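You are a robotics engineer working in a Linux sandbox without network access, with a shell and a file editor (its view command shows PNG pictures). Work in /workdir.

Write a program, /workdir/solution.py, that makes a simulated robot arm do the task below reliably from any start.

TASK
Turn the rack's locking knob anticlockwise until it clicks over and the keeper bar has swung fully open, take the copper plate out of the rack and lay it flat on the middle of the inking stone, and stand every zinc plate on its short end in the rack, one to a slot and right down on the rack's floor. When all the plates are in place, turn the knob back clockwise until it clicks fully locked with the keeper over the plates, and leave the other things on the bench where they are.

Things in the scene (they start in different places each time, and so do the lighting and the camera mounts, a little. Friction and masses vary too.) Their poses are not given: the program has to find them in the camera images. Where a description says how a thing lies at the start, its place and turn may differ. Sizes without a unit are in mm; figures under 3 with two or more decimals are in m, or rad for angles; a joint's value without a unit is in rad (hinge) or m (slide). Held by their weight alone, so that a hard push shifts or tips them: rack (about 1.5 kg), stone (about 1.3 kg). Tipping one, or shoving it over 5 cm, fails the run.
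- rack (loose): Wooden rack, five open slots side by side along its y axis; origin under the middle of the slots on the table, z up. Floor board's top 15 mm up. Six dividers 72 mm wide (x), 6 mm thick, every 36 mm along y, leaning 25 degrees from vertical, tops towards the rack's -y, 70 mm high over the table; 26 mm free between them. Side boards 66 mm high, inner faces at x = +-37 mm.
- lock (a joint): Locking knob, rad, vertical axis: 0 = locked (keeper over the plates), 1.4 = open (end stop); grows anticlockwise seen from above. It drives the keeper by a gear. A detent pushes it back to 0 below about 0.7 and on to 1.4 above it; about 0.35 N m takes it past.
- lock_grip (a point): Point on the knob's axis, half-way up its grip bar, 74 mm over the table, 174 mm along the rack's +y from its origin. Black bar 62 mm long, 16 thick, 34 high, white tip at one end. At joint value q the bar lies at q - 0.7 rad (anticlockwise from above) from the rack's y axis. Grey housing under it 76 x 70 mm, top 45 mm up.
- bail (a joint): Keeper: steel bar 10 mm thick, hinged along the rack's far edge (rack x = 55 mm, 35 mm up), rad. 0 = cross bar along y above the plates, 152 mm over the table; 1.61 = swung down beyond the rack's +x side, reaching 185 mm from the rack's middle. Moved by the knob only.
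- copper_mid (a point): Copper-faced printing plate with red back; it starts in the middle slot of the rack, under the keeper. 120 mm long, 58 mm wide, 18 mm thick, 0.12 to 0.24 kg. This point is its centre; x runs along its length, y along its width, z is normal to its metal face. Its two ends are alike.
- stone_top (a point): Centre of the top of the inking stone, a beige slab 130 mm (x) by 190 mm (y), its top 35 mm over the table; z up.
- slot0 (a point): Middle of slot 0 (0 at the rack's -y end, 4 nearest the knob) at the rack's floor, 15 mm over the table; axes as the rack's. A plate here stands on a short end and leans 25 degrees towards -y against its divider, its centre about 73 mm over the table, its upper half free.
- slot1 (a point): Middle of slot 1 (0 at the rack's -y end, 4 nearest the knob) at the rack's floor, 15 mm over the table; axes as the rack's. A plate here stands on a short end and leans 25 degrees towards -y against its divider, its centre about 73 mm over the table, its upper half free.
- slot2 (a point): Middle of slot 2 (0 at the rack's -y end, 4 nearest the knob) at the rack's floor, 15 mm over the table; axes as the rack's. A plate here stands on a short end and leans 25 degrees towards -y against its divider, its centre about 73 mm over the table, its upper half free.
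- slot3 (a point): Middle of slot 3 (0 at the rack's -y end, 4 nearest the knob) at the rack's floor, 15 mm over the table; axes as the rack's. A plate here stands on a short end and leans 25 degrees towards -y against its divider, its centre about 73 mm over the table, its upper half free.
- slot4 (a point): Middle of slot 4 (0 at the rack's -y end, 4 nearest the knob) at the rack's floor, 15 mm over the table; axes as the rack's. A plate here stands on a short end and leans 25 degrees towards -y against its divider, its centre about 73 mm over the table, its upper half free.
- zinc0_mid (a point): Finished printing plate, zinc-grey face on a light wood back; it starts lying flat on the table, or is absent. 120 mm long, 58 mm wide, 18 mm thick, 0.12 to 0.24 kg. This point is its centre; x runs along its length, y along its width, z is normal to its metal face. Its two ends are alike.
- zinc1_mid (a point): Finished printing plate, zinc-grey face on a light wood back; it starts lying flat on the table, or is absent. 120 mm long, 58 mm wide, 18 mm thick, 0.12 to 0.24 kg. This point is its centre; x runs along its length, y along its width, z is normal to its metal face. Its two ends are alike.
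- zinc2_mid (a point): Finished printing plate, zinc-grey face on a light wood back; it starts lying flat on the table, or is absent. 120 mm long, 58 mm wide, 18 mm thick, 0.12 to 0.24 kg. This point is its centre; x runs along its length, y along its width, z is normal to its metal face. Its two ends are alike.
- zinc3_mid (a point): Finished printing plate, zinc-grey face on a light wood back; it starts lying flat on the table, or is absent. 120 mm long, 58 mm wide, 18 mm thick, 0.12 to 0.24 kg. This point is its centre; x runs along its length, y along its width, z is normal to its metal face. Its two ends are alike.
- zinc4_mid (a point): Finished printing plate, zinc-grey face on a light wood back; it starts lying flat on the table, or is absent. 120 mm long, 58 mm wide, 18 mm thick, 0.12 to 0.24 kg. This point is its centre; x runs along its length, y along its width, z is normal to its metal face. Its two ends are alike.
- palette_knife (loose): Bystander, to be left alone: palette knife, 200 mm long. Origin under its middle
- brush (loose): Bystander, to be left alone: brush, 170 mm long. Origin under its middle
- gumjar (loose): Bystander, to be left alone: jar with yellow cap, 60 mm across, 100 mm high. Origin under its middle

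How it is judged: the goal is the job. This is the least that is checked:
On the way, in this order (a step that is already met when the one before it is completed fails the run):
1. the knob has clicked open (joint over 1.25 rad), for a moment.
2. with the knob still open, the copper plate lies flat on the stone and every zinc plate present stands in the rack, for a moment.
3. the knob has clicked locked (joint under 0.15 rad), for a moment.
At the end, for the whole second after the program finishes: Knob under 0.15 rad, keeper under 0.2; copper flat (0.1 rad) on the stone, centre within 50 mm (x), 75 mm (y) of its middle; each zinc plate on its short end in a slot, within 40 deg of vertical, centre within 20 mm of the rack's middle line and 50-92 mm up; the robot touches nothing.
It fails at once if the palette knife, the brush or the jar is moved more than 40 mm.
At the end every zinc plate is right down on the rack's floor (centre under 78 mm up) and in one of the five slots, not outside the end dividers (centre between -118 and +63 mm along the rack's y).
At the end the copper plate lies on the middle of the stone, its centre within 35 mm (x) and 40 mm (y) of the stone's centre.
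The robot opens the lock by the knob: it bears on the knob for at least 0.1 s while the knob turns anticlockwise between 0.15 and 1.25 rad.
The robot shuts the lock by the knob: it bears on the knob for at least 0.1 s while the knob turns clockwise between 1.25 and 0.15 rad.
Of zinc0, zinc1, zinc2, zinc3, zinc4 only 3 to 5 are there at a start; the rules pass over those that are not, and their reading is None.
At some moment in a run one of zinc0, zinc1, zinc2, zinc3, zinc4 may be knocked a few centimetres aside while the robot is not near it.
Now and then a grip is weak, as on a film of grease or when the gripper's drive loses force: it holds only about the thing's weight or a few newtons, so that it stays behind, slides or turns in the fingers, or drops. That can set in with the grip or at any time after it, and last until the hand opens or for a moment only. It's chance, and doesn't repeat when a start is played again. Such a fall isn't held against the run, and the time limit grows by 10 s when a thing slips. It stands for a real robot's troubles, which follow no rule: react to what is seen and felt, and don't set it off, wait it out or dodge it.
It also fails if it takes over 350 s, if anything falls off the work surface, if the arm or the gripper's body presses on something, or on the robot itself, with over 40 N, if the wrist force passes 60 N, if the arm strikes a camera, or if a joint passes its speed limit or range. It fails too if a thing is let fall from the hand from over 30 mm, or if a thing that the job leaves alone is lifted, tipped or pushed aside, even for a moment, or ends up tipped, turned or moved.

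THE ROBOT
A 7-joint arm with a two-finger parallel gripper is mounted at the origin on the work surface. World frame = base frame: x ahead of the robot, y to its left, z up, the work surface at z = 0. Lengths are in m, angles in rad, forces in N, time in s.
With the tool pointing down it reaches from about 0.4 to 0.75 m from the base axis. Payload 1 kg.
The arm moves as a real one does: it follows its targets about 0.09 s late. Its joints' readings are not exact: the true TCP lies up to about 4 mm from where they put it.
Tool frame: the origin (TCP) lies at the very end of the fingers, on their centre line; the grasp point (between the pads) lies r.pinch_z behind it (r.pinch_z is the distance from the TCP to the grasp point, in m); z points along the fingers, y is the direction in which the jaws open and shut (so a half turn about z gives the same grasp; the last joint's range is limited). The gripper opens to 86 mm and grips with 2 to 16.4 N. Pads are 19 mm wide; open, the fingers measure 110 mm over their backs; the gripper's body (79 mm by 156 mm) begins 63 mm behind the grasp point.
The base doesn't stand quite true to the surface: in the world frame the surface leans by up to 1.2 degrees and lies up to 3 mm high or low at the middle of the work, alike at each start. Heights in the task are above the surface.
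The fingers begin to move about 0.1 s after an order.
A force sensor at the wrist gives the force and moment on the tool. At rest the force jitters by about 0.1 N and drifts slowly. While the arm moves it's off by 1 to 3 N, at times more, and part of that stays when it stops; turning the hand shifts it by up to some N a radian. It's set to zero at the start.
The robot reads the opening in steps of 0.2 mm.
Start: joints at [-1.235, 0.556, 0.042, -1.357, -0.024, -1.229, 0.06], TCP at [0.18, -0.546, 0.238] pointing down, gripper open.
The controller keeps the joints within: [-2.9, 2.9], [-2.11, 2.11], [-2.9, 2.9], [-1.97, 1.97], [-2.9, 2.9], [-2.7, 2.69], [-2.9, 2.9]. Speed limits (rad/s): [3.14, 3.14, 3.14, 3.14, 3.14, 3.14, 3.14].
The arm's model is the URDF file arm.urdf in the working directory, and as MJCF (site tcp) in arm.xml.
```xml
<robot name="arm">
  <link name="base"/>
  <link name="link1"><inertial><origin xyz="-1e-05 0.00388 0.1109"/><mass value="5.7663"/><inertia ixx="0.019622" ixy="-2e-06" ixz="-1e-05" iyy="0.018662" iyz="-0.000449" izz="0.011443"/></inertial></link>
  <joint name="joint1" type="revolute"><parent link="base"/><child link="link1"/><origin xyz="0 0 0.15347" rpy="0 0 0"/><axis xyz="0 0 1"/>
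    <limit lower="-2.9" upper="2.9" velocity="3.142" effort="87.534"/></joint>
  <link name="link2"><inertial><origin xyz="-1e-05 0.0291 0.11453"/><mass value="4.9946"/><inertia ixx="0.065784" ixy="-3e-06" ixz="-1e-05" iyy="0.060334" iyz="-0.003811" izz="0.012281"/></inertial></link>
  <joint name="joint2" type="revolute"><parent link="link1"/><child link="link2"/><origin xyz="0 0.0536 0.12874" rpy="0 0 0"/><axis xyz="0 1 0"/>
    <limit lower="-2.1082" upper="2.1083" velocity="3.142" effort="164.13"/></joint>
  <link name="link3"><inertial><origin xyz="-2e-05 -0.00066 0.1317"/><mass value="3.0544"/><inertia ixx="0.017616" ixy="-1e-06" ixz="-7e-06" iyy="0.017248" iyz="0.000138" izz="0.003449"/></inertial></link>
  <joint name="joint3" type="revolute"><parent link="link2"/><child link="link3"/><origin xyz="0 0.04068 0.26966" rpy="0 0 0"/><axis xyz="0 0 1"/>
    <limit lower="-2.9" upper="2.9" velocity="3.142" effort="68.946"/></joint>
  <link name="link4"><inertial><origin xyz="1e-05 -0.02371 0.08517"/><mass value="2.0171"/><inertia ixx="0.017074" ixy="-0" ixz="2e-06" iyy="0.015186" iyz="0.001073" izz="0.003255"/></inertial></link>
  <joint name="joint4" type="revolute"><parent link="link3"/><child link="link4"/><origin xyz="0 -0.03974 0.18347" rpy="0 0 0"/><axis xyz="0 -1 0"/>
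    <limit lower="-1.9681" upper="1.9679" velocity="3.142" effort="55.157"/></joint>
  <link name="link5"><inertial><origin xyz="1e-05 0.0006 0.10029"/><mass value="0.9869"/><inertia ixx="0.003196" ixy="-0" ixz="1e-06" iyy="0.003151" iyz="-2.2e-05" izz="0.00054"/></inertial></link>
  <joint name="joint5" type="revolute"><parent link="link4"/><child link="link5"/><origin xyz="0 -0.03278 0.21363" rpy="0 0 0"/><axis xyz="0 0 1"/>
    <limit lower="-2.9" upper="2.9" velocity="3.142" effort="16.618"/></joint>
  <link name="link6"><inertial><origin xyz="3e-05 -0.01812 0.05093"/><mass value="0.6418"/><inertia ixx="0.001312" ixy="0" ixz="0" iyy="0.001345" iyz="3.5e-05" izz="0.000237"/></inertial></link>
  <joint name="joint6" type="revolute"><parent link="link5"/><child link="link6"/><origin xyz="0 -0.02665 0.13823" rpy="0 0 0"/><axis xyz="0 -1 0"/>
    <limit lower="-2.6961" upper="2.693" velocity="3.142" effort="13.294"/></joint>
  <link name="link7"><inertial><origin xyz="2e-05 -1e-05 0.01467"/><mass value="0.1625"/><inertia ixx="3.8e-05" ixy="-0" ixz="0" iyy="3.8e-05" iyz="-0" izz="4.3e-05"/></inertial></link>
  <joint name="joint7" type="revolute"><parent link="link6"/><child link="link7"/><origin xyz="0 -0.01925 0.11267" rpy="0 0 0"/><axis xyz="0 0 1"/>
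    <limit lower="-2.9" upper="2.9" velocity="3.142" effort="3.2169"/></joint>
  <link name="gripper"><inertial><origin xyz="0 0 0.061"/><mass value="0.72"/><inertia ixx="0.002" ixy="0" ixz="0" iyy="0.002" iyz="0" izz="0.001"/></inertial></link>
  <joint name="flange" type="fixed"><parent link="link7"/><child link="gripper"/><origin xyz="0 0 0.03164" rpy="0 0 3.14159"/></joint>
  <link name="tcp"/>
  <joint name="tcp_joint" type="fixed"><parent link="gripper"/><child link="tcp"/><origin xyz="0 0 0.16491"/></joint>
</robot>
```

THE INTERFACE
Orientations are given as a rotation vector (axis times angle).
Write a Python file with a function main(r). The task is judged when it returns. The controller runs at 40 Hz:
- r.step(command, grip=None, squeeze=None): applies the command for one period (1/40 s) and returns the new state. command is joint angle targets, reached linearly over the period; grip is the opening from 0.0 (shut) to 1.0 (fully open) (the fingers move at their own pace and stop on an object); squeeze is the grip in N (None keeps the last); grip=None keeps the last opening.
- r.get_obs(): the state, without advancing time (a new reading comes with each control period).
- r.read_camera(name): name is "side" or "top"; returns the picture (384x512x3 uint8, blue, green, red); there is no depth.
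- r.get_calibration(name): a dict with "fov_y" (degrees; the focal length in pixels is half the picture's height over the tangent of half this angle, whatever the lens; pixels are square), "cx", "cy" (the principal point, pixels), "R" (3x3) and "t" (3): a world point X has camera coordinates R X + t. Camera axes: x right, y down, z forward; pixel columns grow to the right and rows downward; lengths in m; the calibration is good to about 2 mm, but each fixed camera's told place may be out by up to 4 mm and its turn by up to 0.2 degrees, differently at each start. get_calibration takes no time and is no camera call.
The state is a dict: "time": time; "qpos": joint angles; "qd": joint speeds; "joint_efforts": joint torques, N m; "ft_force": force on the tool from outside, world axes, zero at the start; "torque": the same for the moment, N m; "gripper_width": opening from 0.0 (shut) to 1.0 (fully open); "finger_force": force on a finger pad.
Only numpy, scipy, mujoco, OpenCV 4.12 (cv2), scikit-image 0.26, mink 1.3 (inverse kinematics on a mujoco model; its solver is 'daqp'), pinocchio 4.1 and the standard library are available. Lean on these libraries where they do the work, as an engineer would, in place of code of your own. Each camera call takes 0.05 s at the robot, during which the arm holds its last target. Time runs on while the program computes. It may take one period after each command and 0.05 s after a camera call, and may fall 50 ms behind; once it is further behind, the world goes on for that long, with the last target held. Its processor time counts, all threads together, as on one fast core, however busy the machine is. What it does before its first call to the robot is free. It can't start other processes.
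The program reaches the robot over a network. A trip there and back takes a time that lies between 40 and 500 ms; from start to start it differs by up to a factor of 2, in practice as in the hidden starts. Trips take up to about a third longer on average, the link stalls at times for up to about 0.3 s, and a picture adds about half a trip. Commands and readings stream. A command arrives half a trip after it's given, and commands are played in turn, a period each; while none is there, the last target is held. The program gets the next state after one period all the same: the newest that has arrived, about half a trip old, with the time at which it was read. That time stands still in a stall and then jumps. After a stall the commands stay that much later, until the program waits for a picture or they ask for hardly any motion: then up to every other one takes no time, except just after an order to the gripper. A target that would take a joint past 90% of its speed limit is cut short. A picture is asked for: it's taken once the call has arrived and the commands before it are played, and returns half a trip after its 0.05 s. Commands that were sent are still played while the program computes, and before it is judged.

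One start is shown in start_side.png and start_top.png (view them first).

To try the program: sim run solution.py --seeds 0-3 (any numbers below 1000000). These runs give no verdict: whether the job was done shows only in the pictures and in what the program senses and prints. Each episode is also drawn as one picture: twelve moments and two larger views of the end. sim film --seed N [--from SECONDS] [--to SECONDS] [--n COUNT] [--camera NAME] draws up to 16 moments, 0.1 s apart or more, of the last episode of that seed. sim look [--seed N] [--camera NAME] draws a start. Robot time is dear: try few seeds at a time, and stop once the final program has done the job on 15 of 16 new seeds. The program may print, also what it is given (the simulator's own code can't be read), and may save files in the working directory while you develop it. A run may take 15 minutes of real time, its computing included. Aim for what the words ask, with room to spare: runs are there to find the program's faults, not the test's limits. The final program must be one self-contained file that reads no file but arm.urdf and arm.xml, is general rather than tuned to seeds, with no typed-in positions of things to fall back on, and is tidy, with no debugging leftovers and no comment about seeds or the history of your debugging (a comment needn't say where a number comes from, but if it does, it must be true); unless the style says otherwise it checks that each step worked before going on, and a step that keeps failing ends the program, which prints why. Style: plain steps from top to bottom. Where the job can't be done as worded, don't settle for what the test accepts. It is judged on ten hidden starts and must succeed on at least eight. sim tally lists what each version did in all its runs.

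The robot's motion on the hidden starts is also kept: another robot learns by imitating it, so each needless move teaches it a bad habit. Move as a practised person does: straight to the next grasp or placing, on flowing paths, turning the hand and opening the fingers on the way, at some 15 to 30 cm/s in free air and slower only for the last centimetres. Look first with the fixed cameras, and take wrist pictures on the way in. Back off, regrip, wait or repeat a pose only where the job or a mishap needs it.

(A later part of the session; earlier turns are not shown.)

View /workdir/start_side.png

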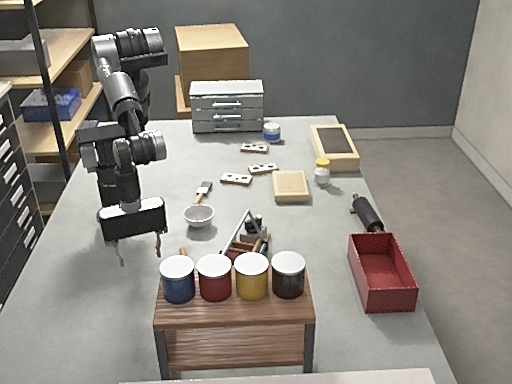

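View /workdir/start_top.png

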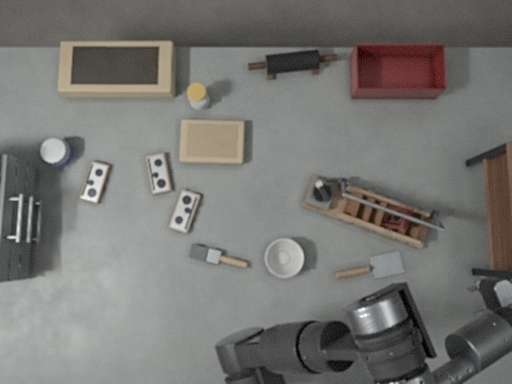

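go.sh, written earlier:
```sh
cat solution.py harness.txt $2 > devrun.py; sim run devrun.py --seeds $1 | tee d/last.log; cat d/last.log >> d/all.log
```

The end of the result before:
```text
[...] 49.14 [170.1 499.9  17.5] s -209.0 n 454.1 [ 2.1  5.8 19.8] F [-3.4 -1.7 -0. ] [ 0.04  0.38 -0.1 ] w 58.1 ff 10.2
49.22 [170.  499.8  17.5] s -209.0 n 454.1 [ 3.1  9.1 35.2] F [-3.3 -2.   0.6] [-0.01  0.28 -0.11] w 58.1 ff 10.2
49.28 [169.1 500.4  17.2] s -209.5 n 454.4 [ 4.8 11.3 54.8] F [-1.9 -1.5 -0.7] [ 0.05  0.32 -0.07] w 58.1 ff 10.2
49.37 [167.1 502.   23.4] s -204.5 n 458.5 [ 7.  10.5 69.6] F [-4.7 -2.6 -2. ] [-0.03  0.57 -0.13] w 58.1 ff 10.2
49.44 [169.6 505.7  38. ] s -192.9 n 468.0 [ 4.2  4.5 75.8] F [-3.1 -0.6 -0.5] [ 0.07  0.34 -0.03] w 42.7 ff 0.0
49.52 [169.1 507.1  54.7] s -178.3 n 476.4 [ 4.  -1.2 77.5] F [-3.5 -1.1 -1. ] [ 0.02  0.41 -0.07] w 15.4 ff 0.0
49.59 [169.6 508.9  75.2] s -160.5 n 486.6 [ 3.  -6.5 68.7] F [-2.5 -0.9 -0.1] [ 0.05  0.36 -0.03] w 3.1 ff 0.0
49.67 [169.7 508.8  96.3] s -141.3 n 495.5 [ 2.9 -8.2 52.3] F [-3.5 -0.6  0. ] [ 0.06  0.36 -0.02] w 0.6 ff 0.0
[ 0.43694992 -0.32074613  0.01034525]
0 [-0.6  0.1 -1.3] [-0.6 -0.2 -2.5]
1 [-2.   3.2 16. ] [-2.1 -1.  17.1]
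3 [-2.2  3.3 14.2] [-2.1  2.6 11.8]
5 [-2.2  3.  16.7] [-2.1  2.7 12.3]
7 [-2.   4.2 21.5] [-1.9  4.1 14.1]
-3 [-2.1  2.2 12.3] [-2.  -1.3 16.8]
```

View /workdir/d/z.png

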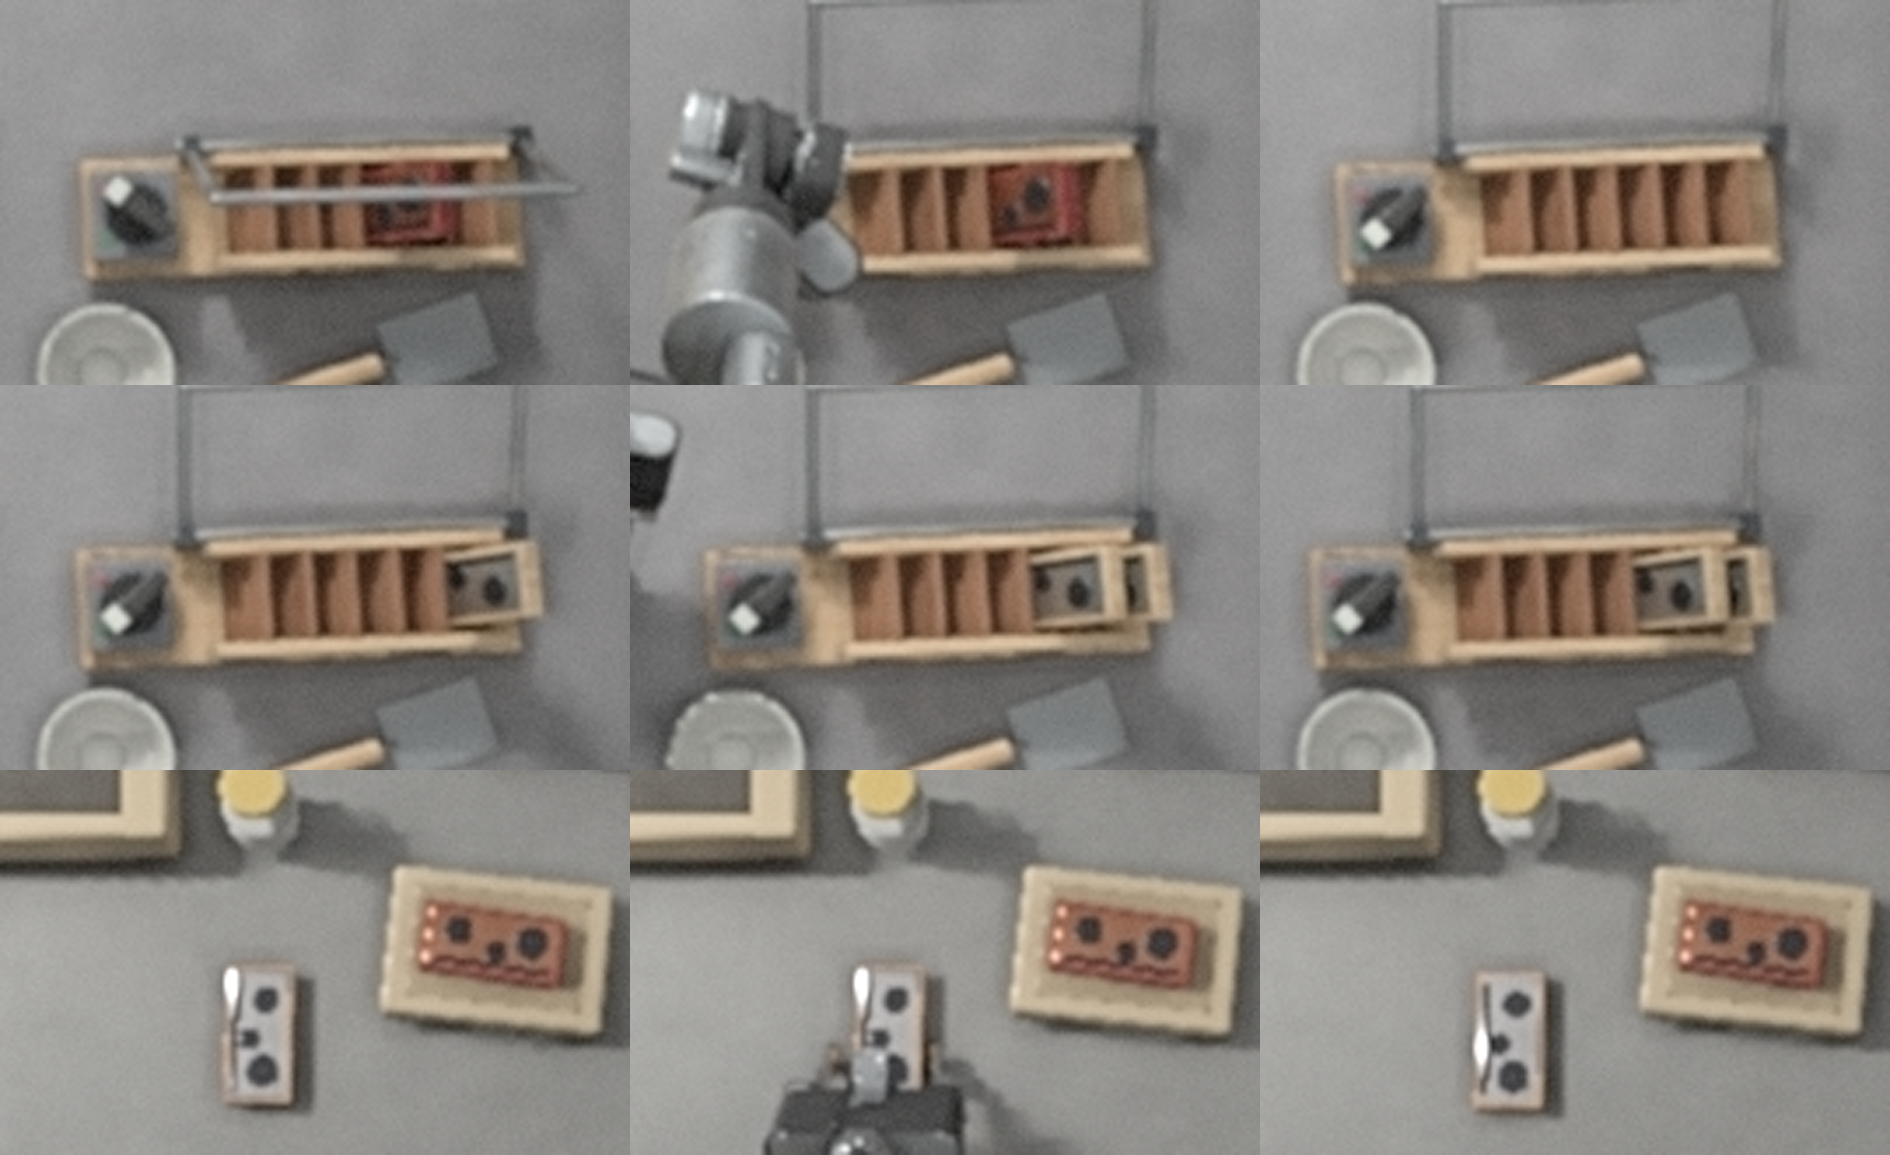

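```bash
cd /workdir && cat -n solution.py | sed -n 1,520p
```

```bash
cd /workdir && cat harness.txt go.sh ed.py tr.py; sim tally
```

```text
     1	"""Unlock the plate rack, lay the copper plate on the stone, rack the zinc plates and lock up.
     2	
     3	Plates are gripped across their width by a leaning hand, so one turn about the jaw axis takes
     4	them from lying to standing. The top camera is read while the jaws open or shut.
     5	Lengths are in metres and angles in radians. A pose is (x, y, yaw) on the bench.
     6	"""
     7	from collections import deque, namedtuple
     8	from itertools import product
     9	
    10	import cv2
    11	import mink
    12	import mujoco
    13	import numpy as np
    14	from scipy.ndimage import map_coordinates, uniform_filter1d
    15	from scipy.optimize import linprog, minimize
    16	from scipy.spatial.transform import Rotation
    17	
    18	cv2.setNumThreads(1)
    19	
    20	UP = np.array([0.0, 0.0, 1.0])
    21	PERIOD = 1 / 40
    22	
    23	PLATE_LENGTH, PLATE_WIDTH, PLATE_THICK = 0.120, 0.058, 0.018
    24	STONE_SIZE, STONE_HEIGHT = np.array([0.130, 0.190]), 0.035
    25	SLOTS, SLOT_PITCH, RACK_FLOOR, LEAN = 5, 0.036, 0.015, np.radians(25)
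    26	KNOB_Y, KNOB_TOP, KNOB_BAR, LOCKED, OPEN = 0.174, 0.091, 0.016, 0.0, 1.4
    27	JAW_SPAN, SQUEEZE = 0.086, 16.4
    28	FREE_SPEED, TOUCH_SPEED = 0.28, 0.018
    29	
    30	
    31	class Failure(Exception):
    32	    """A step could not be done; the message says why."""
    33	
    34	
    35	# ---------------------------------------------------------------- geometry
    36	
    37	BENCH_SLOPE = np.array([0.007, -0.015])
    38	BENCH_TILT = Rotation.from_rotvec([BENCH_SLOPE[1], -BENCH_SLOPE[0], 0.0]).as_matrix()
    39	
    40	
    41	def at_height(point, height):
    42	    """The point this high over the work surface, whose lean was measured by touching it."""
    43	    return np.array([point[0], point[1], BENCH_SLOPE @ point[:2] + height])
    44	
    45	
    46	def axes(yaw):
    47	    """Axes of a thing that stands on the bench."""
    48	    c, s = np.cos(yaw), np.sin(yaw)
    49	    return BENCH_TILT @ np.array([[c, -s, 0], [s, c, 0], [0, 0, 1]])
    50	
    51	
    52	def to_world(pose, points):
    53	    return np.asarray(points) @ axes(pose[2]).T + at_height(pose, 0.0)
    54	
    55	
    56	def to_local(pose, points):
    57	    return (np.asarray(points) - at_height(pose, 0.0)) @ axes(pose[2])
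    58	
    59	
    60	def shifted(pose, x, y):
    61	    return np.array([*to_world(pose, [x, y, 0])[:2], pose[2]])
    62	
    63	
    64	def apart(a, b):
    65	    return np.hypot(a[0] - b[0], a[1] - b[1])
    66	
    67	
    68	def wrap(angle):
    69	    return (angle + np.pi) % (2 * np.pi) - np.pi
    70	
    71	
    72	def footprint(length, width, height):
    73	    return np.array(list(product(np.linspace(-length, length, 9) / 2, np.linspace(-width, width, 5) / 2, [height])))
    74	
    75	
    76	# An upright box on the bench; its corners are rounded in plan by `radius`.
    77	Box = namedtuple("Box", "pose size height radius", defaults=[0.0])
    78	
    79	# A loose plate. Its underside is `base` over the bench at its middle and rises by `slope` along
    80	# its own x and y. `side` tells what is on top: "face", "back" or "edge".
    81	Plate = namedtuple("Plate", "pose copper side base slope", defaults=["face", 0.0, (0.0, 0.0)])
    82	
    83	
    84	def clearance(points, boxes):
    85	    """Distance from each point to the nearest box (negative inside one)."""
    86	    least = np.full(points.shape[:-1], np.inf)
    87	    for box in boxes:
    88	        local = to_local(box.pose, points)
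    89	        side = np.abs(local[..., :2]) - np.asarray(box.size) / 2 + box.radius
    90	        plan = np.linalg.norm(np.maximum(side, 0), axis=-1) + np.minimum(side.max(-1), 0) - box.radius
    91	        least = np.minimum(least, np.maximum(plan, local[..., 2] - box.height))
    92	    return least
    93	
    94	
    95	def plate_box(plate):
    96	    if plate.side == "edge":
    97	        return Box(plate.pose, (PLATE_LENGTH, PLATE_THICK), PLATE_WIDTH)
    98	    return Box(plate.pose, (PLATE_LENGTH, PLATE_WIDTH), plate.base + PLATE_THICK)
    99	
   100	
   101	def rack_boxes(rack):
   102	    """Slots, knob housing, knob, and the open keeper's cross bar and two arms."""
   103	    parts = [((0, -0.011), (0.096, 0.245), 0.07), ((0, KNOB_Y), (0.1, 0.09), 0.045),
   104	             ((0, KNOB_Y), (0.064, 0.064), KNOB_TOP, 0.03), ((0.175, -0.011), (0.012, 0.29), 0.09),
   105	             ((0.115, 0.128), (0.13, 0.012), 0.075), ((0.115, -0.15), (0.13, 0.012), 0.075)]
   106	    return [Box(shifted(rack, *centre), *rest) for centre, *rest in parts]
   107	
   108	
   109	def slot_frame(rack, slot):
   110	    """Middle of a slot's floor, the direction out of the slot, and the one across it."""
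   111	    return (to_world(rack, [0, (slot - 2) * SLOT_PITCH, RACK_FLOOR]),
   112	            axes(rack[2]) @ [0, -np.sin(LEAN), np.cos(LEAN)], axes(rack[2]) @ [0, np.cos(LEAN), np.sin(LEAN)])
   113	
   114	
   115	def bar_direction(knob):
   116	    """Direction of the knob's white tip in the rack's frame."""
   117	    return np.array([-np.sin(knob - 0.7), np.cos(knob - 0.7), 0.0])
   118	
   119	
   120	def resting_plane(pose, length, boxes):
   121	    """Height and slope of the lowest plane that a plate's underside can take on these boxes."""
   122	    local = footprint(length - 0.014, PLATE_WIDTH - 0.014, 0.0)
   123	    points = to_world(pose, local)
   124	    heights = np.max([box.height * (clearance(points, [box]) < 0) for box in boxes], axis=0)
   125	    base, *slope = linprog([1, 0, 0], -np.c_[np.ones(len(local)), local[:, :2]], -heights,
   126	                           bounds=[(0, None), (-1.2, 1.2), (-0.5, 0.5)]).x
   127	    return base, tuple(slope) if base > 0.002 else (0.0, 0.0)
   128	
   129	
   130	# ---------------------------------------------------------------- pictures
   131	
   132	MAP_ORIGIN, MAP_SHAPE, MAP_STEP = np.array([0.10, -0.64]), (336, 528), 0.0025
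   133	
   134	
   135	class View:
   136	    """A picture from the top camera, as brightness and as colour ratios that shadows leave alone."""
   137	
   138	    def __init__(self, picture, calibration, arm_spheres):
   139	        self.rotation, self.offset = calibration["R"], calibration["t"]
   140	        self.centre = np.array([calibration["cx"], calibration["cy"]])
   141	        self.focal = picture.shape[0] / 2 / np.tan(np.radians(calibration["fov_y"]) / 2)
   142	        colour = picture.astype(np.float32)
   143	        blue, green, red = cv2.split(np.log(cv2.GaussianBlur(colour, (0, 0), 0.8) + 8))
   144	        self.grey = colour.mean(2) / np.float32(np.median(colour[::4, ::4]))
   145	        self.warm = red - blue - np.median((red - blue)[::4, ::4])
   146	        self.red = red - green - np.median((red - green)[::4, ::4])
   147	        self.arm = np.zeros_like(self.grey)
   148	        for point, radius in arm_spheres:
   149	            depth = (self.rotation @ point + self.offset)[2]
   150	            cv2.circle(self.arm, tuple(self.project(point).astype(int)), int(radius * self.focal / depth), 1.0, -1)
   151	
   152	    def correct(self, error):
   153	        """Allow for a camera that shows things displaced by `error` from where the arm finds them."""
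   154	        self.offset = self.offset + self.rotation @ error
   155	        return self
   156	
   157	    def project(self, points):
   158	        seen = points @ self.rotation.T + self.offset
   159	        return seen[..., :2] / seen[..., 2:] * self.focal + self.centre
   160	
   161	    def along_ray(self, pose, height, new_height):
   162	        """The pose that looks the same as this one if its thing is really at another height."""
   163	        point, eye = to_world(pose, [0, 0, height]), -self.rotation.T @ self.offset
   164	        point += (eye - point) * (new_height - height) / (eye[2] - point[2])
   165	        return np.array([*(point - new_height * BENCH_TILT[:, 2])[:2], pose[2]])
   166	
   167	    def sample(self, channel, points):
   168	        return map_coordinates(channel, self.project(points).T[::-1], order=1, mode="nearest")
   169	
   170	    def hidden(self, points):
   171	        """Whether the arm is in front of each point."""
   172	        return self.sample(self.arm, points) > 0.5
   173	
   174	    def rectify(self, channel, pose, height, corner, shape, step):
   175	        """The channel on a level grid in the pose's frame: rows along x, columns along y."""
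   176	        cells = np.array([[0, 0], [shape[0], 0], shape, [0, shape[1]]], np.float32)
   177	        pixels = self.project(to_world(pose, np.c_[cells * step + corner, np.full(4, height)]))
   178	        warp = cv2.getPerspectiveTransform(cells[:, ::-1].copy(), pixels.astype(np.float32))
   179	        return cv2.warpPerspective(channel, warp, shape[::-1], borderMode=cv2.BORDER_REPLICATE,
   180	                                   flags=cv2.INTER_LINEAR | cv2.WARP_INVERSE_MAP)
   181	
   182	    def plan(self, channel, height):
   183	        """Map of the whole bench, true to scale for things at this height."""
   184	        return self.rectify(channel, np.zeros(3), height, MAP_ORIGIN, MAP_SHAPE, MAP_STEP)
   185	
   186	
   187	def from_map(column, row):
   188	    return MAP_ORIGIN + np.array([row, column]) * MAP_STEP
   189	
   190	
   191	def map_mask(boxes, margin):
   192	    """The cells of a map that lie within `margin` of any of the boxes."""
   193	    mask = np.zeros(MAP_SHAPE, np.uint8)
   194	    for box in boxes:
   195	        corners = np.array([[1, 1, 0], [1, -1, 0], [-1, -1, 0], [-1, 1, 0]]) * [*(np.asarray(box.size) / 2 + margin), 0]
   196	        cells = (to_world(box.pose, corners)[:, :2] - MAP_ORIGIN) / MAP_STEP
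   197	        cv2.fillConvexPoly(mask, np.round(cells[:, ::-1]).astype(np.int32), 1)
   198	    return mask > 0
   199	
   200	
   201	def blobs(mask):
   202	    """Pose, length and width of the smallest rectangle round each patch of a map."""
   203	    for outline in cv2.findContours(mask.astype(np.uint8), cv2.RETR_EXTERNAL, cv2.CHAIN_APPROX_SIMPLE)[0]:
   204	        centre, (across, along), degrees = cv2.minAreaRect(outline)
   205	        yaw = -np.radians(degrees) + (np.pi / 2 if across > along else 0)
   206	        yield np.array([*from_map(*centre), yaw]), (max(across, along) + 1) * MAP_STEP, (min(across, along) + 1) * MAP_STEP
   207	
   208	
   209	def match_outline(mask, shapes, yaws):
   210	    """Best score and pose of weighted rectangles (x0, x1, y0, y1, weight) on a map."""
   211	    mask = cv2.resize(mask.astype(np.float32), None, fx=0.5, fy=0.5, interpolation=cv2.INTER_AREA)
   212	    reach = int(np.abs(np.array(shapes)[:, :4]).max() * 1.3 / (2 * MAP_STEP))
   213	    grid_x, grid_y = np.mgrid[-reach:reach + 1, -reach:reach + 1] * 2 * MAP_STEP
   214	    best = (-np.inf, None)
   215	    for yaw in yaws:
   216	        x, y = np.cos(yaw) * grid_x + np.sin(yaw) * grid_y, np.cos(yaw) * grid_y - np.sin(yaw) * grid_x
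   217	        kernel = np.zeros(x.shape, np.float32)
   218	        for x0, x1, y0, y1, weight in shapes:
   219	            kernel[(x > x0) & (x < x1) & (y > y0) & (y < y1)] = weight
   220	        scores = cv2.filter2D(mask, -1, kernel / kernel[kernel > 0].sum(), borderType=cv2.BORDER_CONSTANT)
   221	        _, score, _, (column, row) = cv2.minMaxLoc(scores)
   222	        if score > best[0]:
   223	            best = (score, np.array([*from_map(2 * column + 0.5, 2 * row + 0.5), yaw]))
   224	    return best
   225	
   226	
   227	# ---------------------------------------------------------------- seeing the rack
   228	
   229	# One channel of a view is read at the points moved by each of `shifts` and summed with `weights`.
   230	Probe = namedtuple("Probe", "channel points shifts weights")
   231	
   232	
   233	def edge(channel, start, end, towards, weight):
   234	    """A step up in the channel across a line (mm), going `towards` (+1 or -1) the rack's y."""
   235	    return Probe(channel, np.linspace(start, end, 12) * 1e-3, np.outer([1, -1], [0, 0.003 * towards, 0]),
   236	                 np.array([weight, -weight]))
   237	
   238	
   239	def ridge(start, end):
   240	    """A bright line (mm), about a centimetre wide, that runs along the rack's y."""
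   241	    return Probe("grey", np.linspace(start, end, 24) * 1e-3, np.outer([0, 1, -1], [0.008, 0, 0]), np.array([2.0, -1.0, -1.0]))
   242	
   243	
   244	def white_tip(knob):
   245	    ring = np.array([[np.cos(angle), np.sin(angle), 0] for angle in np.arange(8) * np.pi / 4])
   246	    tip = np.array([0, KNOB_Y, KNOB_TOP]) + 0.0235 * bar_direction(knob)
   247	    return Probe("grey", tip[None], np.vstack([0.005 * ring, 0.012 * ring]), np.repeat([1, -1], 8) / 8)
   248	
   249	
   250	SIDE_BOARDS = [ridge((x, -120, 66), (x, 100, 66)) for x in (-42, 42)]
   251	KNOB_END = [edge("warm", (-35, 219, 5), (35, 219, 5), -1, 2), edge("warm", (-30, 139, 45), (30, 139, 45), -1, 2)]
   252	SLOT_END = [edge("warm", (-35, -160, 15), (35, -160, 15), 1, 2),
   253	            *(edge("grey", (x, -133, 66), (x + 6, -133, 66), 1, 0.5) for x in (-45, 39)),
   254	            *(edge("grey", (-30, y, 70), (30, y, 70), 1, 0.5) for y in (27, 63))]
   255	KEEPER = {LOCKED: ridge((0, -130, 152), (0, 60, 152)), OPEN: ridge((175, -130, 85), (175, 60, 85))}
   256	
   257	
   258	def scorer(view, pose, probes):
   259	    """The probes' contrast as a function of pose, leaving out what the arm hides at this pose."""
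   260	    rows = {}
   261	    for channel, points, shifts, weights in probes:
   262	        shown = points[~view.hidden(to_world(pose, points))]
   263	        rows.setdefault(channel, []).append(np.c_[(shown[:, None] + shifts).reshape(-1, 3),
   264	                                                  np.tile(weights / len(points), len(shown))])
   265	    rows = {channel: np.vstack(parts) for channel, parts in rows.items()}
   266	    return lambda at: sum(view.sample(getattr(view, channel), to_world(at, part[:, :3])) @ part[:, 3]
   267	                          for channel, part in rows.items())
   268	
   269	
   270	def refine(view, pose, probes):
   271	    """The nearby pose at which the probes show most contrast."""
   272	    contrast, unit = scorer(view, pose, probes), np.array([0.001, 0.001, 0.006])
   273	    fit = minimize(lambda shift: -contrast(pose + shift * unit), np.zeros(3), method="Nelder-Mead",
   274	                   options={"initial_simplex": np.vstack([np.zeros(3), 4 * np.eye(3)]) - 1, "xatol": 0.1, "fatol": 1.0})
   275	    return pose + fit.x * unit
   276	
   277	
   278	def find_rack(view):
   279	    shapes = [(-0.075, 0.075, -0.185, 0.24, -1), (-0.053, 0.053, -0.155, 0.218, 1), (-0.034, 0.034, 0.142, 0.204, -2)]
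   280	    wood = (view.plan(view.warm, 0.03) > 0.15) & (view.plan(view.warm - 1.4 * view.red, 0.03) > -0.05)
   281	    score, pose = match_outline(wood, shapes, np.radians(np.arange(-45, 46, 3)))
   282	    if score < 0.5:
   283	        raise Failure("the rack is not to be seen")
   284	    for _ in range(2):
   285	        pose = refine(view, pose, SIDE_BOARDS + KNOB_END + SLOT_END + [white_tip(LOCKED), KEEPER[LOCKED]])
   286	    return pose
   287	
   288	
   289	def keeper_profile(view, rack, knob):
   290	    """Line contrast across the place where this knob position puts the keeper's cross bar."""
   291	    contrast = scorer(view, rack, [KEEPER[knob]])
   292	    return np.array([contrast(shifted(rack, x, 0)) for x in np.linspace(-0.012, 0.012, 13)])
   293	
   294	
   295	def slot_colour(view, rack, slot, channel):
   296	    """The channel on a seated plate's face just over the dividers, or None if the arm hides it."""
   297	    floor, out, across = slot_frame(rack, slot)
   298	    points = np.array([floor + s * out + 0.004 * across + x * axes(rack[2])[:, 0]
   299	                       for s in np.linspace(0.068, 0.082, 4) for x in np.linspace(-0.014, 0.014, 7)])
   300	    return None if view.hidden(points).any() else np.median(view.sample(channel, points))
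   301	
   302	
   303	def shows_zinc(view, rack, slot):
   304	    """Whether grey metal and not wood shows in a slot that has no plate before it; None if hidden."""
   305	    warmth = slot_colour(view, rack, slot, view.warm)
   306	    return None if warmth is None else bool(warmth < 0.27)
   307	
   308	
   309	# ---------------------------------------------------------------- seeing the other things
   310	
   311	def find_stone(view):
   312	    beige = (view.plan(view.warm, STONE_HEIGHT) > 0.12) & (view.plan(view.red, STONE_HEIGHT) < 0.2)
   313	    x, y = STONE_SIZE / 2
   314	    shapes = [(-x - 0.02, x + 0.02, -y - 0.02, y + 0.02, -1), (-x, x, -y, y, 1)]
   315	    score, pose = match_outline(beige, shapes, np.radians(np.arange(-90, 90, 5)))
   316	    if score < 0.6:
   317	        raise Failure("the stone is not to be seen")
   318	    return pose
   319	
   320	
   321	def find_bystanders(view, others):
   322	    """Boxes round the jars, the bowl, and the brush and knife, which are found by their wooden handles."""
   323	    boxes = []
   324	    yellow = view.plan(view.warm - 2 * view.red, 0.1) > 0.16
   325	    blue = view.plan(view.warm, 0.04) < -0.2
   326	    for mask, size, height in ((yellow, 0.066, 0.1), (blue, 0.12, 0.08)):
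   327	        boxes += [Box(pose, (size, size), height, size / 2) for pose, length, _ in blobs(mask) if 0.035 < length < 0.1]
   328	    picture = np.clip(view.plan(view.grey, 0.05) * 100, 0, 255).astype(np.uint8)
   329	    rims = cv2.HoughCircles(picture, cv2.HOUGH_GRADIENT_ALT, 1, 40, param1=100, param2=0.85, minRadius=19, maxRadius=26)
   330	    for column, row, radius in [] if rims is None else rims[0]:
   331	        size = 2 * radius * MAP_STEP + 0.006
   332	        boxes.append(Box(np.array([*from_map(column, row), 0]), (size, size), 0.055, size / 2))
   333	    outlines = cv2.morphologyEx(view.grey, cv2.MORPH_GRADIENT, np.ones((3, 3)))
   334	    beyond = np.mgrid[0.055:0.12:8j, -0.028:0.028:15j, 0.01:0.01:1j].reshape(3, -1).T
   335	    warm = cv2.morphologyEx(view.plan(view.warm, 0.012), cv2.MORPH_TOPHAT, np.ones((15, 15))) * ~map_mask(others, 0.008)
   336	    for pose, length, width in blobs(warm > np.maximum(0.11, 0.5 * cv2.dilate(warm, np.ones((7, 7))))):
   337	        if 0.06 < length < 0.115 and 0.012 < width < 0.034:
   338	            ends = [to_world(pose, beyond * [end, 1, 1]) for end in (1, -1)]
   339	            strength = [view.sample(outlines, end) * (clearance(end, others + boxes) > 0.006) for end in ends]
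   340	            ahead, behind = (np.percentile(rows.reshape(8, -1).max(1), 25) for rows in strength)
   341	            head = shifted(pose, (1 if ahead > behind else -1) * (length / 2 + 0.045), 0)
   342	            boxes += [Box(pose, (length, width), 0.022), Box(head, (0.095, 0.044), 0.02)]
   343	    return boxes
   344	
   345	
   346	DOTS = ((-33, -4, 13), (-5, 8, 8), (30, -6, 11))  # x, y and radius (mm) of the dots on a plate's face
   347	
   348	
   349	def face_pattern():
   350	    """A plate's face on a 2 mm grid."""
   351	    x, y = np.mgrid[-52:52.1:0.5, -16:16.1:0.5]
   352	    ink = np.zeros(x.shape, bool)
   353	    for dot_x, dot_y, radius in DOTS:
   354	        ink |= np.hypot(x - dot_x, y - dot_y) < radius
   355	    return cv2.GaussianBlur(1 - ink.astype(np.float32), (0, 0), 4)[::4, ::4].copy()
   356	
   357	
   358	FACE = face_pattern()
   359	
   360	
   361	def fit_face(view, pose, shortening):
   362	    """Align the face pattern with the picture; returns the correlation of its worst dot, and its pose."""
   363	    margin, step = 8, 0.002 * np.array([shortening, 1])
   364	    middle = (np.array(FACE.shape) - 1) / 2
   365	    patch = view.rectify(view.grey, pose, PLATE_THICK, -(middle + margin) * step,
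   366	                         tuple(np.array(FACE.shape) + 2 * margin), step)
   367	    inner = patch[margin:-margin, margin:-margin]
   368	    np.minimum(patch, np.percentile(inner, 60), out=patch)  # takes out glints on the bevels
   369	    if cv2.matchTemplate(inner, FACE, cv2.TM_CCOEFF_NORMED)[0, 0] < 0.6:
   370	        return 0.0, pose
   371	    start = np.array([[1, 0, margin], [0, 1, margin]], np.float32)
   372	    try:
   373	        _, warp = cv2.findTransformECC(FACE, patch, start, cv2.MOTION_EUCLIDEAN,
   374	                                       (cv2.TERM_CRITERIA_COUNT | cv2.TERM_CRITERIA_EPS, 20, 1e-4), None, 1)
   375	    except cv2.error:
   376	        return 0.0, pose
   377	    aligned = cv2.warpAffine(patch, warp, FACE.shape[::-1], flags=cv2.INTER_LINEAR | cv2.WARP_INVERSE_MAP)
   378	    x, y = 2 * (np.indices(FACE.shape) - middle[:, None, None])
   379	    around = [np.hypot(x - dot_x, y - dot_y) < radius + 7 for dot_x, dot_y, radius in DOTS]
   380	    score = min(cv2.matchTemplate(aligned[cells], FACE[cells], cv2.TM_CCOEFF_NORMED)[0, 0] for cells in around)
   381	    shift = ((warp @ [*middle[::-1], 1])[::-1] - middle - margin) * step
   382	    return score, shifted(pose, *shift) + [0, 0, np.arcsin(warp[0, 1])]
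   383	
   384	
   385	def find_faces(view, shortenings):
   386	    """Pose, length and width as seen of each plate face, from pairs of dark dots the right way apart."""
   387	    shade = np.log(view.plan(view.grey, PLATE_THICK) + 0.1)
   388	    dots = cv2.GaussianBlur(shade, (0, 0), 5.5) - cv2.GaussianBlur(shade, (0, 0), 2.8)
   389	    peaks = np.argwhere((dots > 0.06) & (dots == cv2.dilate(dots, np.ones((7, 7))))) * MAP_STEP + MAP_ORIGIN
   390	    spans = np.linalg.norm(peaks[:, None] - peaks, axis=2)
   391	    fits = []
   392	    for shortening in shortenings:
   393	        for i, j in np.argwhere(np.abs(spans - 0.064 * shortening) < 0.006):
   394	            yaw = np.arctan2(*(peaks[j] - peaks[i])[::-1]) + 0.03
   395	            guess = shifted([*(peaks[i] + peaks[j]) / 2, yaw], 0.0015, 0.005)
   396	            fits.append((*fit_face(view, guess, shortening), shortening))
   397	    faces = []
   398	    for score, pose, shortening in sorted(fits, key=lambda fit: -fit[0]):
   399	        if score > 0.8 and all(apart(pose, other[0]) > 0.03 for other in faces):
   400	            faces.append((pose, shortening * PLATE_LENGTH, PLATE_WIDTH))
   401	    return faces
   402	
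   403	
   404	def find_backs(view, first_view, rack_view, known, rack):
   405	    """Pose, length and width as seen of each plate that shows its wooden back or an edge."""
   406	    patches = view.plan(view.warm, PLATE_THICK) - first_view.plan(first_view.warm, PLATE_THICK) > 0.13
   407	    on_rack = map_mask([Box(shifted(rack, 0.005, -0.03), (0.11, 0.32), 0)], 0.0)
   408	    patches &= ~on_rack
   409	    if rack_view is not None:
   410	        warmth, shade = (np.abs(view.plan(now - then, PLATE_THICK)) for now, then in (
   411	            (view.warm, rack_view.warm), (np.log(view.grey + 0.1), np.log(rack_view.grey + 0.1))))
   412	        changed = cv2.morphologyEx((on_rack & ((warmth > 0.13) | (shade > 0.35))).astype(np.uint8), cv2.MORPH_CLOSE, np.ones((7, 7)))
   413	        patches |= changed > 0
   414	    patches &= ~map_mask(known, 0.008) & (view.plan(view.arm, PLATE_THICK) < 0.5)
   415	    patches = cv2.morphologyEx(patches.astype(np.uint8), cv2.MORPH_OPEN, cv2.getStructuringElement(cv2.MORPH_ELLIPSE, (7, 7)))
   416	    return [blob for blob in blobs(patches) if 0.055 < blob[1] < 0.16 and blob[2] < 0.09]
   417	
   418	
   419	# ---------------------------------------------------------------- the arm
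   420	
   421	# A point on a path: the grasp point and the hand's axes, and once solved the joint angles `q`.
   422	# Its corner is rounded by `blend`. On the way to it the hand keeps under `speed`, takes up the
   423	# jaw gap `gap`, and stops if something pushes it in the direction `feel`, or, on a `transit`
   424	# through open air, if its grip has faltered.
   425	Way = namedtuple("Way", "point hand speed blend gap feel transit q", defaults=[FREE_SPEED, 0.0, None, None, False, None])
   426	
   427	
   428	class Arm:
   429	    """Inverse kinematics, smooth timed paths that stop on contact, the gripper and the camera."""
   430	
   431	    ACCELERATION = 0.8
   432	    TURN_LENGTH = 0.2  # a radian of any joint takes as long as this much travel
   433	
   434	    def __init__(self, robot):
   435	        self.robot = robot
   436	        self.model = mujoco.MjModel.from_xml_path("arm.xml")
   437	        self.model.jnt_range[:] += [0.05, -0.05]
   438	        self.data = mujoco.MjData(self.model)
   439	        self.configuration = mink.Configuration(self.model)
   440	        self.reach_task = mink.FrameTask("tcp", "site", 1.0, 0.3, lm_damping=1e-2)
   441	        self.posture_task = mink.PostureTask(self.model, cost=np.array([0, 0, 0.004, 0, 0.002, 0, 0]))
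   442	        self.posture_task.set_target(np.zeros(7))
   443	        self.limits = [mink.ConfigurationLimit(self.model)]
   444	        self.state = robot.get_obs()
   445	        self.q = np.array(self.state["qpos"])
   446	        self.gap = JAW_SPAN
   447	        self.forces = deque(maxlen=20)
   448	        self.faltered = False
   449	        self.camera_error = np.zeros(3)
   450	
   451	    def pose(self, q=None):
   452	        """Grasp point and hand axes at these joint angles, or at the present target."""
   453	        self.data.qpos[:] = self.q if q is None else q
   454	        mujoco.mj_kinematics(self.model, self.data)
   455	        hand = self.data.site_xmat[0].reshape(3, 3).copy()
   456	        return self.data.site_xpos[0] - self.robot.pinch_z * hand[:, 2], hand
   457	
   458	    def solve(self, point, hand, seed=None):
   459	        """Joint angles that put the grasp point there with these hand axes, or None."""
   460	        if seed is None:
   461	            bearing = np.arctan2(point[1], point[0])
   462	            twist = wrap(bearing - np.arctan2(-hand[0, 1], hand[1, 1]) + np.pi)
   463	            seed = np.array([bearing, 0.6, 0, -1.4, 0, -1.1, np.clip(twist, -2.8, 2.8)])
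   464	        self.configuration.update(seed)
   465	        self.reach_task.set_target(mink.SE3.from_rotation_and_translation(
   466	            mink.SO3.from_matrix(hand), point + self.robot.pinch_z * hand[:, 2]))
   467	        for _ in range(30):
   468	            step = mink.solve_ik(self.configuration, [self.reach_task, self.posture_task], 1.0, "daqp", 1e-5,
   469	                                 limits=self.limits)
   470	            size = np.abs(step).max()
   471	            self.configuration.integrate_inplace(step / max(1.0, 2 * size), 1.0)
   472	            if size < 1e-3:
   473	                break
   474	        error = self.reach_task.compute_error(self.configuration)
   475	        reached = np.linalg.norm(error[:3]) < 0.001 and np.linalg.norm(error[3:]) < 0.01
   476	        return self.configuration.q.copy() if reached else None
   477	
   478	    def route(self, ways, seed=None):
   479	        """The ways with their joint angles; empty if one is out of reach or needs a swing of the arm."""
   480	        solved = []
   481	        for way in ways:
   482	            q = self.solve(way.point, way.hand, seed)
   483	            if q is None or (seed is not None and np.abs(q - seed).max() > 1.2):
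   484	                return []
   485	            solved.append(way._replace(q=q))
   486	            seed = q
   487	        return solved
   488	
   489	    def lengths(self, qs):
   490	        """Path length between successive joint vectors, counting turns as travel; and the grasp points."""
   491	        points = np.array([self.pose(q)[0] for q in qs])
   492	        travel = np.linalg.norm(np.diff(points, axis=0), axis=1)
   493	        return np.maximum(travel, self.TURN_LENGTH * np.abs(np.diff(qs, axis=0)).max(1)) + 1e-7, points
   494	
   495	    def arched(self, ways):
   496	        """The ways with a raised one added wherever turning the joints evenly would let the hand sag."""
   497	        arched, before = [], Way(*self.pose(), q=self.q)
   498	        for way in ways:
   499	            shares = np.array([0.25, 0.5, 0.75])
   500	            heights = np.array([self.pose(before.q + share * (way.q - before.q))[0][2] for share in shares])
   501	            sag = np.max((np.interp(shares, [0, 1], [before.point[2], way.point[2]]) - heights) / (4 * shares * (1 - shares)))
   502	            if sag > 0.008:
   503	                middle = (before.q + way.q) / 2
   504	                point, hand = self.pose(middle)
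   505	                blend = max(0.03, self.lengths([before.q, middle])[0][0] - max(before.blend, way.blend))
   506	                arched += self.route([way._replace(point=point + 1.4 * sag * UP, hand=hand, blend=blend)], middle)
   507	            arched.append(way)
   508	            before = way
   509	        return arched
   510	
   511	    def rounded_path(self, ways):
   512	        """Closely spaced joint vectors through the ways, and the index of the way each is heading for."""
   513	        corners = np.array([self.q] + [way.q for way in ways])
   514	        legs, _ = self.lengths(corners)
   515	        cut = np.array([0.0] + [way.blend for way in ways[:-1]] + [0.0])
   516	        for i, leg in enumerate(legs):
   517	            cut[i:i + 2] *= min(1.0, 0.98 * leg / (cut[i] + cut[i + 1] + 1e-9))
   518	        path, heading = [corners[0]], [0]
   519	        for i, leg in enumerate(legs):
   520	            slope = (corners[i + 1] - corners[i]) / leg
```

```text


# ---- development recorder
import pickle as _pk, time as _tm, traceback as _tb
_main = main
class _Rec:
    def __init__(s, r): s.r = r; s.pinch_z = r.pinch_z; s.L = []; s.I = []; s.t = _tm.process_time(); s.weak = None
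    def get_obs(s): return s.r.get_obs()
    def get_calibration(s, n): return s.r.get_calibration(n)
    def read_camera(s, n):
        im = s.r.read_camera(n); s.I.append((len(s.L), n, im, s.r.get_obs())); s.t = _tm.process_time(); return im
    def step(s, q, grip=None, squeeze=None):
        dt = _tm.process_time() - s.t
        if s.weak: squeeze = s.weak(s, q, grip, squeeze)
        o = s.r.step(q, grip=grip, squeeze=squeeze); s.L.append((np.array(q), grip, o, dt)); s.t = _tm.process_time(); return o
def main(r):
    w = _Rec(r); w.weak = globals().get('_weak'); cal = {c: r.get_calibration(c) for c in ('top', 'side')}
    k = '%06d' % (abs(cal['top']['t'][0]) * 1e7 % 1e6); print('key', k)
    try: _main(w)
    except Exception: print(_tb.format_exc())
    finally: _pk.dump((w.L, w.I, cal), open('/workdir/d/run%s.pkl' % k, 'wb'))
def _f(x):
    if isinstance(x, Plate): return 'P(%s %s %s %.3f %s)' % (x.pose.round(3), 'Cu' if x.copper else 'Zn', x.side, x.base, np.round(x.slope, 2))
    return str(np.round(x, 4)) if isinstance(x, (np.ndarray, float)) else str(x)
_A = {}
def _log(*a): print('%.1f' % _A['arm'].state['time'], *[_f(x) for x in a])
_init = Arm.__init__
def _i(s, r): _init(s, r); _A['arm'] = s
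Arm.__init__ = _i
_mv = Arm.move
def _m(s, ways, **k):
    import sys
    o = _mv(s, ways, **k); n = sys._getframe(1).f_code.co_name
    if o != 'done' or n not in ('grasp', 'turn_knob'): _log(' ', n, o, 'to end %.1f' % (1e3 * np.linalg.norm(s.pose()[0] - ways[-1].point)), 'falter' if s.faltered and k else '')
    return o
Arm.move = _m
_nt = Bench.note
def _n(s, v, thorough=False):
    old = list(s.plates); r0 = s.rack.copy(); f0 = dict(s.filled); _nt(s, v, thorough)
    new = [p for p in s.plates if all(apart(p.pose, q.pose) > .005 for q in old)]
    if new or thorough or s.missing() or f0 != s.filled or abs(s.rack - r0)[:2].max() > .0015:
        _log('  note', *new, 'n', len(s.plates), 'filled', s.filled, 'missing', s.missing(), 'cu', s.copper_slot, 'rack', (s.rack - r0).round(4))
Bench.note = _n
_pp = plan_pick
def plan_pick(arm, bench, plates, grips, onward):
    p = _pp(arm, bench, plates, grips, onward)
    if p: _log('pick', p[0], round(np.degrees(p[1].tilt)), p[1].flip, p[1].reach, p[2][0].gap, 'room %.3f' % clearance(p[2][-1].point + HAND_OUTLINE[p[2][0].gap] @ p[2][-1].hand.T, bench.obstacles(p[0])).min())
    return p
_ol = open_lock
def open_lock(arm, bench):
    _log('start', bench.rack, bench.stone, bench.zinc_count); _ol(arm, bench); _log('opened', arm.camera_error * 1e3)
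cat solution.py harness.txt $2 > devrun.py; sim run devrun.py --seeds $1 | tee d/last.log; cat d/last.log >> d/all.log
s=open('solution.py').read()
def rep(a,b,n=1):
    global s
    assert s.count(a)==n,(s.count(a),a);s=s.replace(a,b)
def between(a,b,new):
    global s
    i=s.index(a);j=s.index(b,i) if b else len(s);s=s[:i]+new+s[j:]
def save():open('solution.py','w').write(s)
import pickle,sys,numpy as np,solution as S
from fake import R
np.set_printoptions(suppress=True,linewidth=200)
L,I,cal=pickle.load(open('d/run%s.pkl'%sys.argv[1],'rb'));arm=S.Arm(R(0))
t0,t1=float(sys.argv[2]),float(sys.argv[3]);st=int(sys.argv[4]) if len(sys.argv)>4 else 2
rack=S.find_rack(S.View(I[0][2],cal['top'],[]))
for q,g,o,dt in L[::st]:
  if t0<=o['time']<=t1:
    p,h=arm.pose(o['qpos']);pc,_=arm.pose(q);l=S.to_local(rack,p)*1e3
    s=-l[1]*.4226+(l[2]-15)*.9063;n=l[1]*.9063+(l[2]-15)*.4226
    print('%.2f'%o['time'],l.round(1),'s %.1f n %.1f'%(s,n),((pc-p)*1e3).round(1),'F',o['ft_force'].round(1),o['torque'].round(2),'w %.1f ff %.1f'%(o['gripper_width']*86,o['finger_force']))
version 1, cap.py: 2 runs, on seeds 0-1; peak wrist force 2 N, highest fall 0 mm, largest shift of a thing to be left alone 0 mm
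version 2, cap.py: 12 runs, on seeds 0-11; peak wrist force 2 N, highest fall 0 mm, largest shift of a thing to be left alone 0 mm
version 3, probe1.py: 1 runs, on seeds 0; peak wrist force 53 N, highest fall 0 mm, largest shift of a thing to be left alone 13 mm
version 4, devrun.py: 2 runs, on seeds 0,2; peak wrist force 32 N, highest fall 58 mm, largest shift of a thing to be left alone 0 mm
version 5, devrun.py: 4 runs, on seeds 0-1,5-6; peak wrist force 29 N, highest fall 0 mm, largest shift of a thing to be left alone 0 mm
version 6, devrun.py: 4 runs, on seeds 1,3,6,9; peak wrist force 34 N, highest fall 0 mm, largest shift of a thing to be left alone 2 mm
The program as it stands hasn't run.
```

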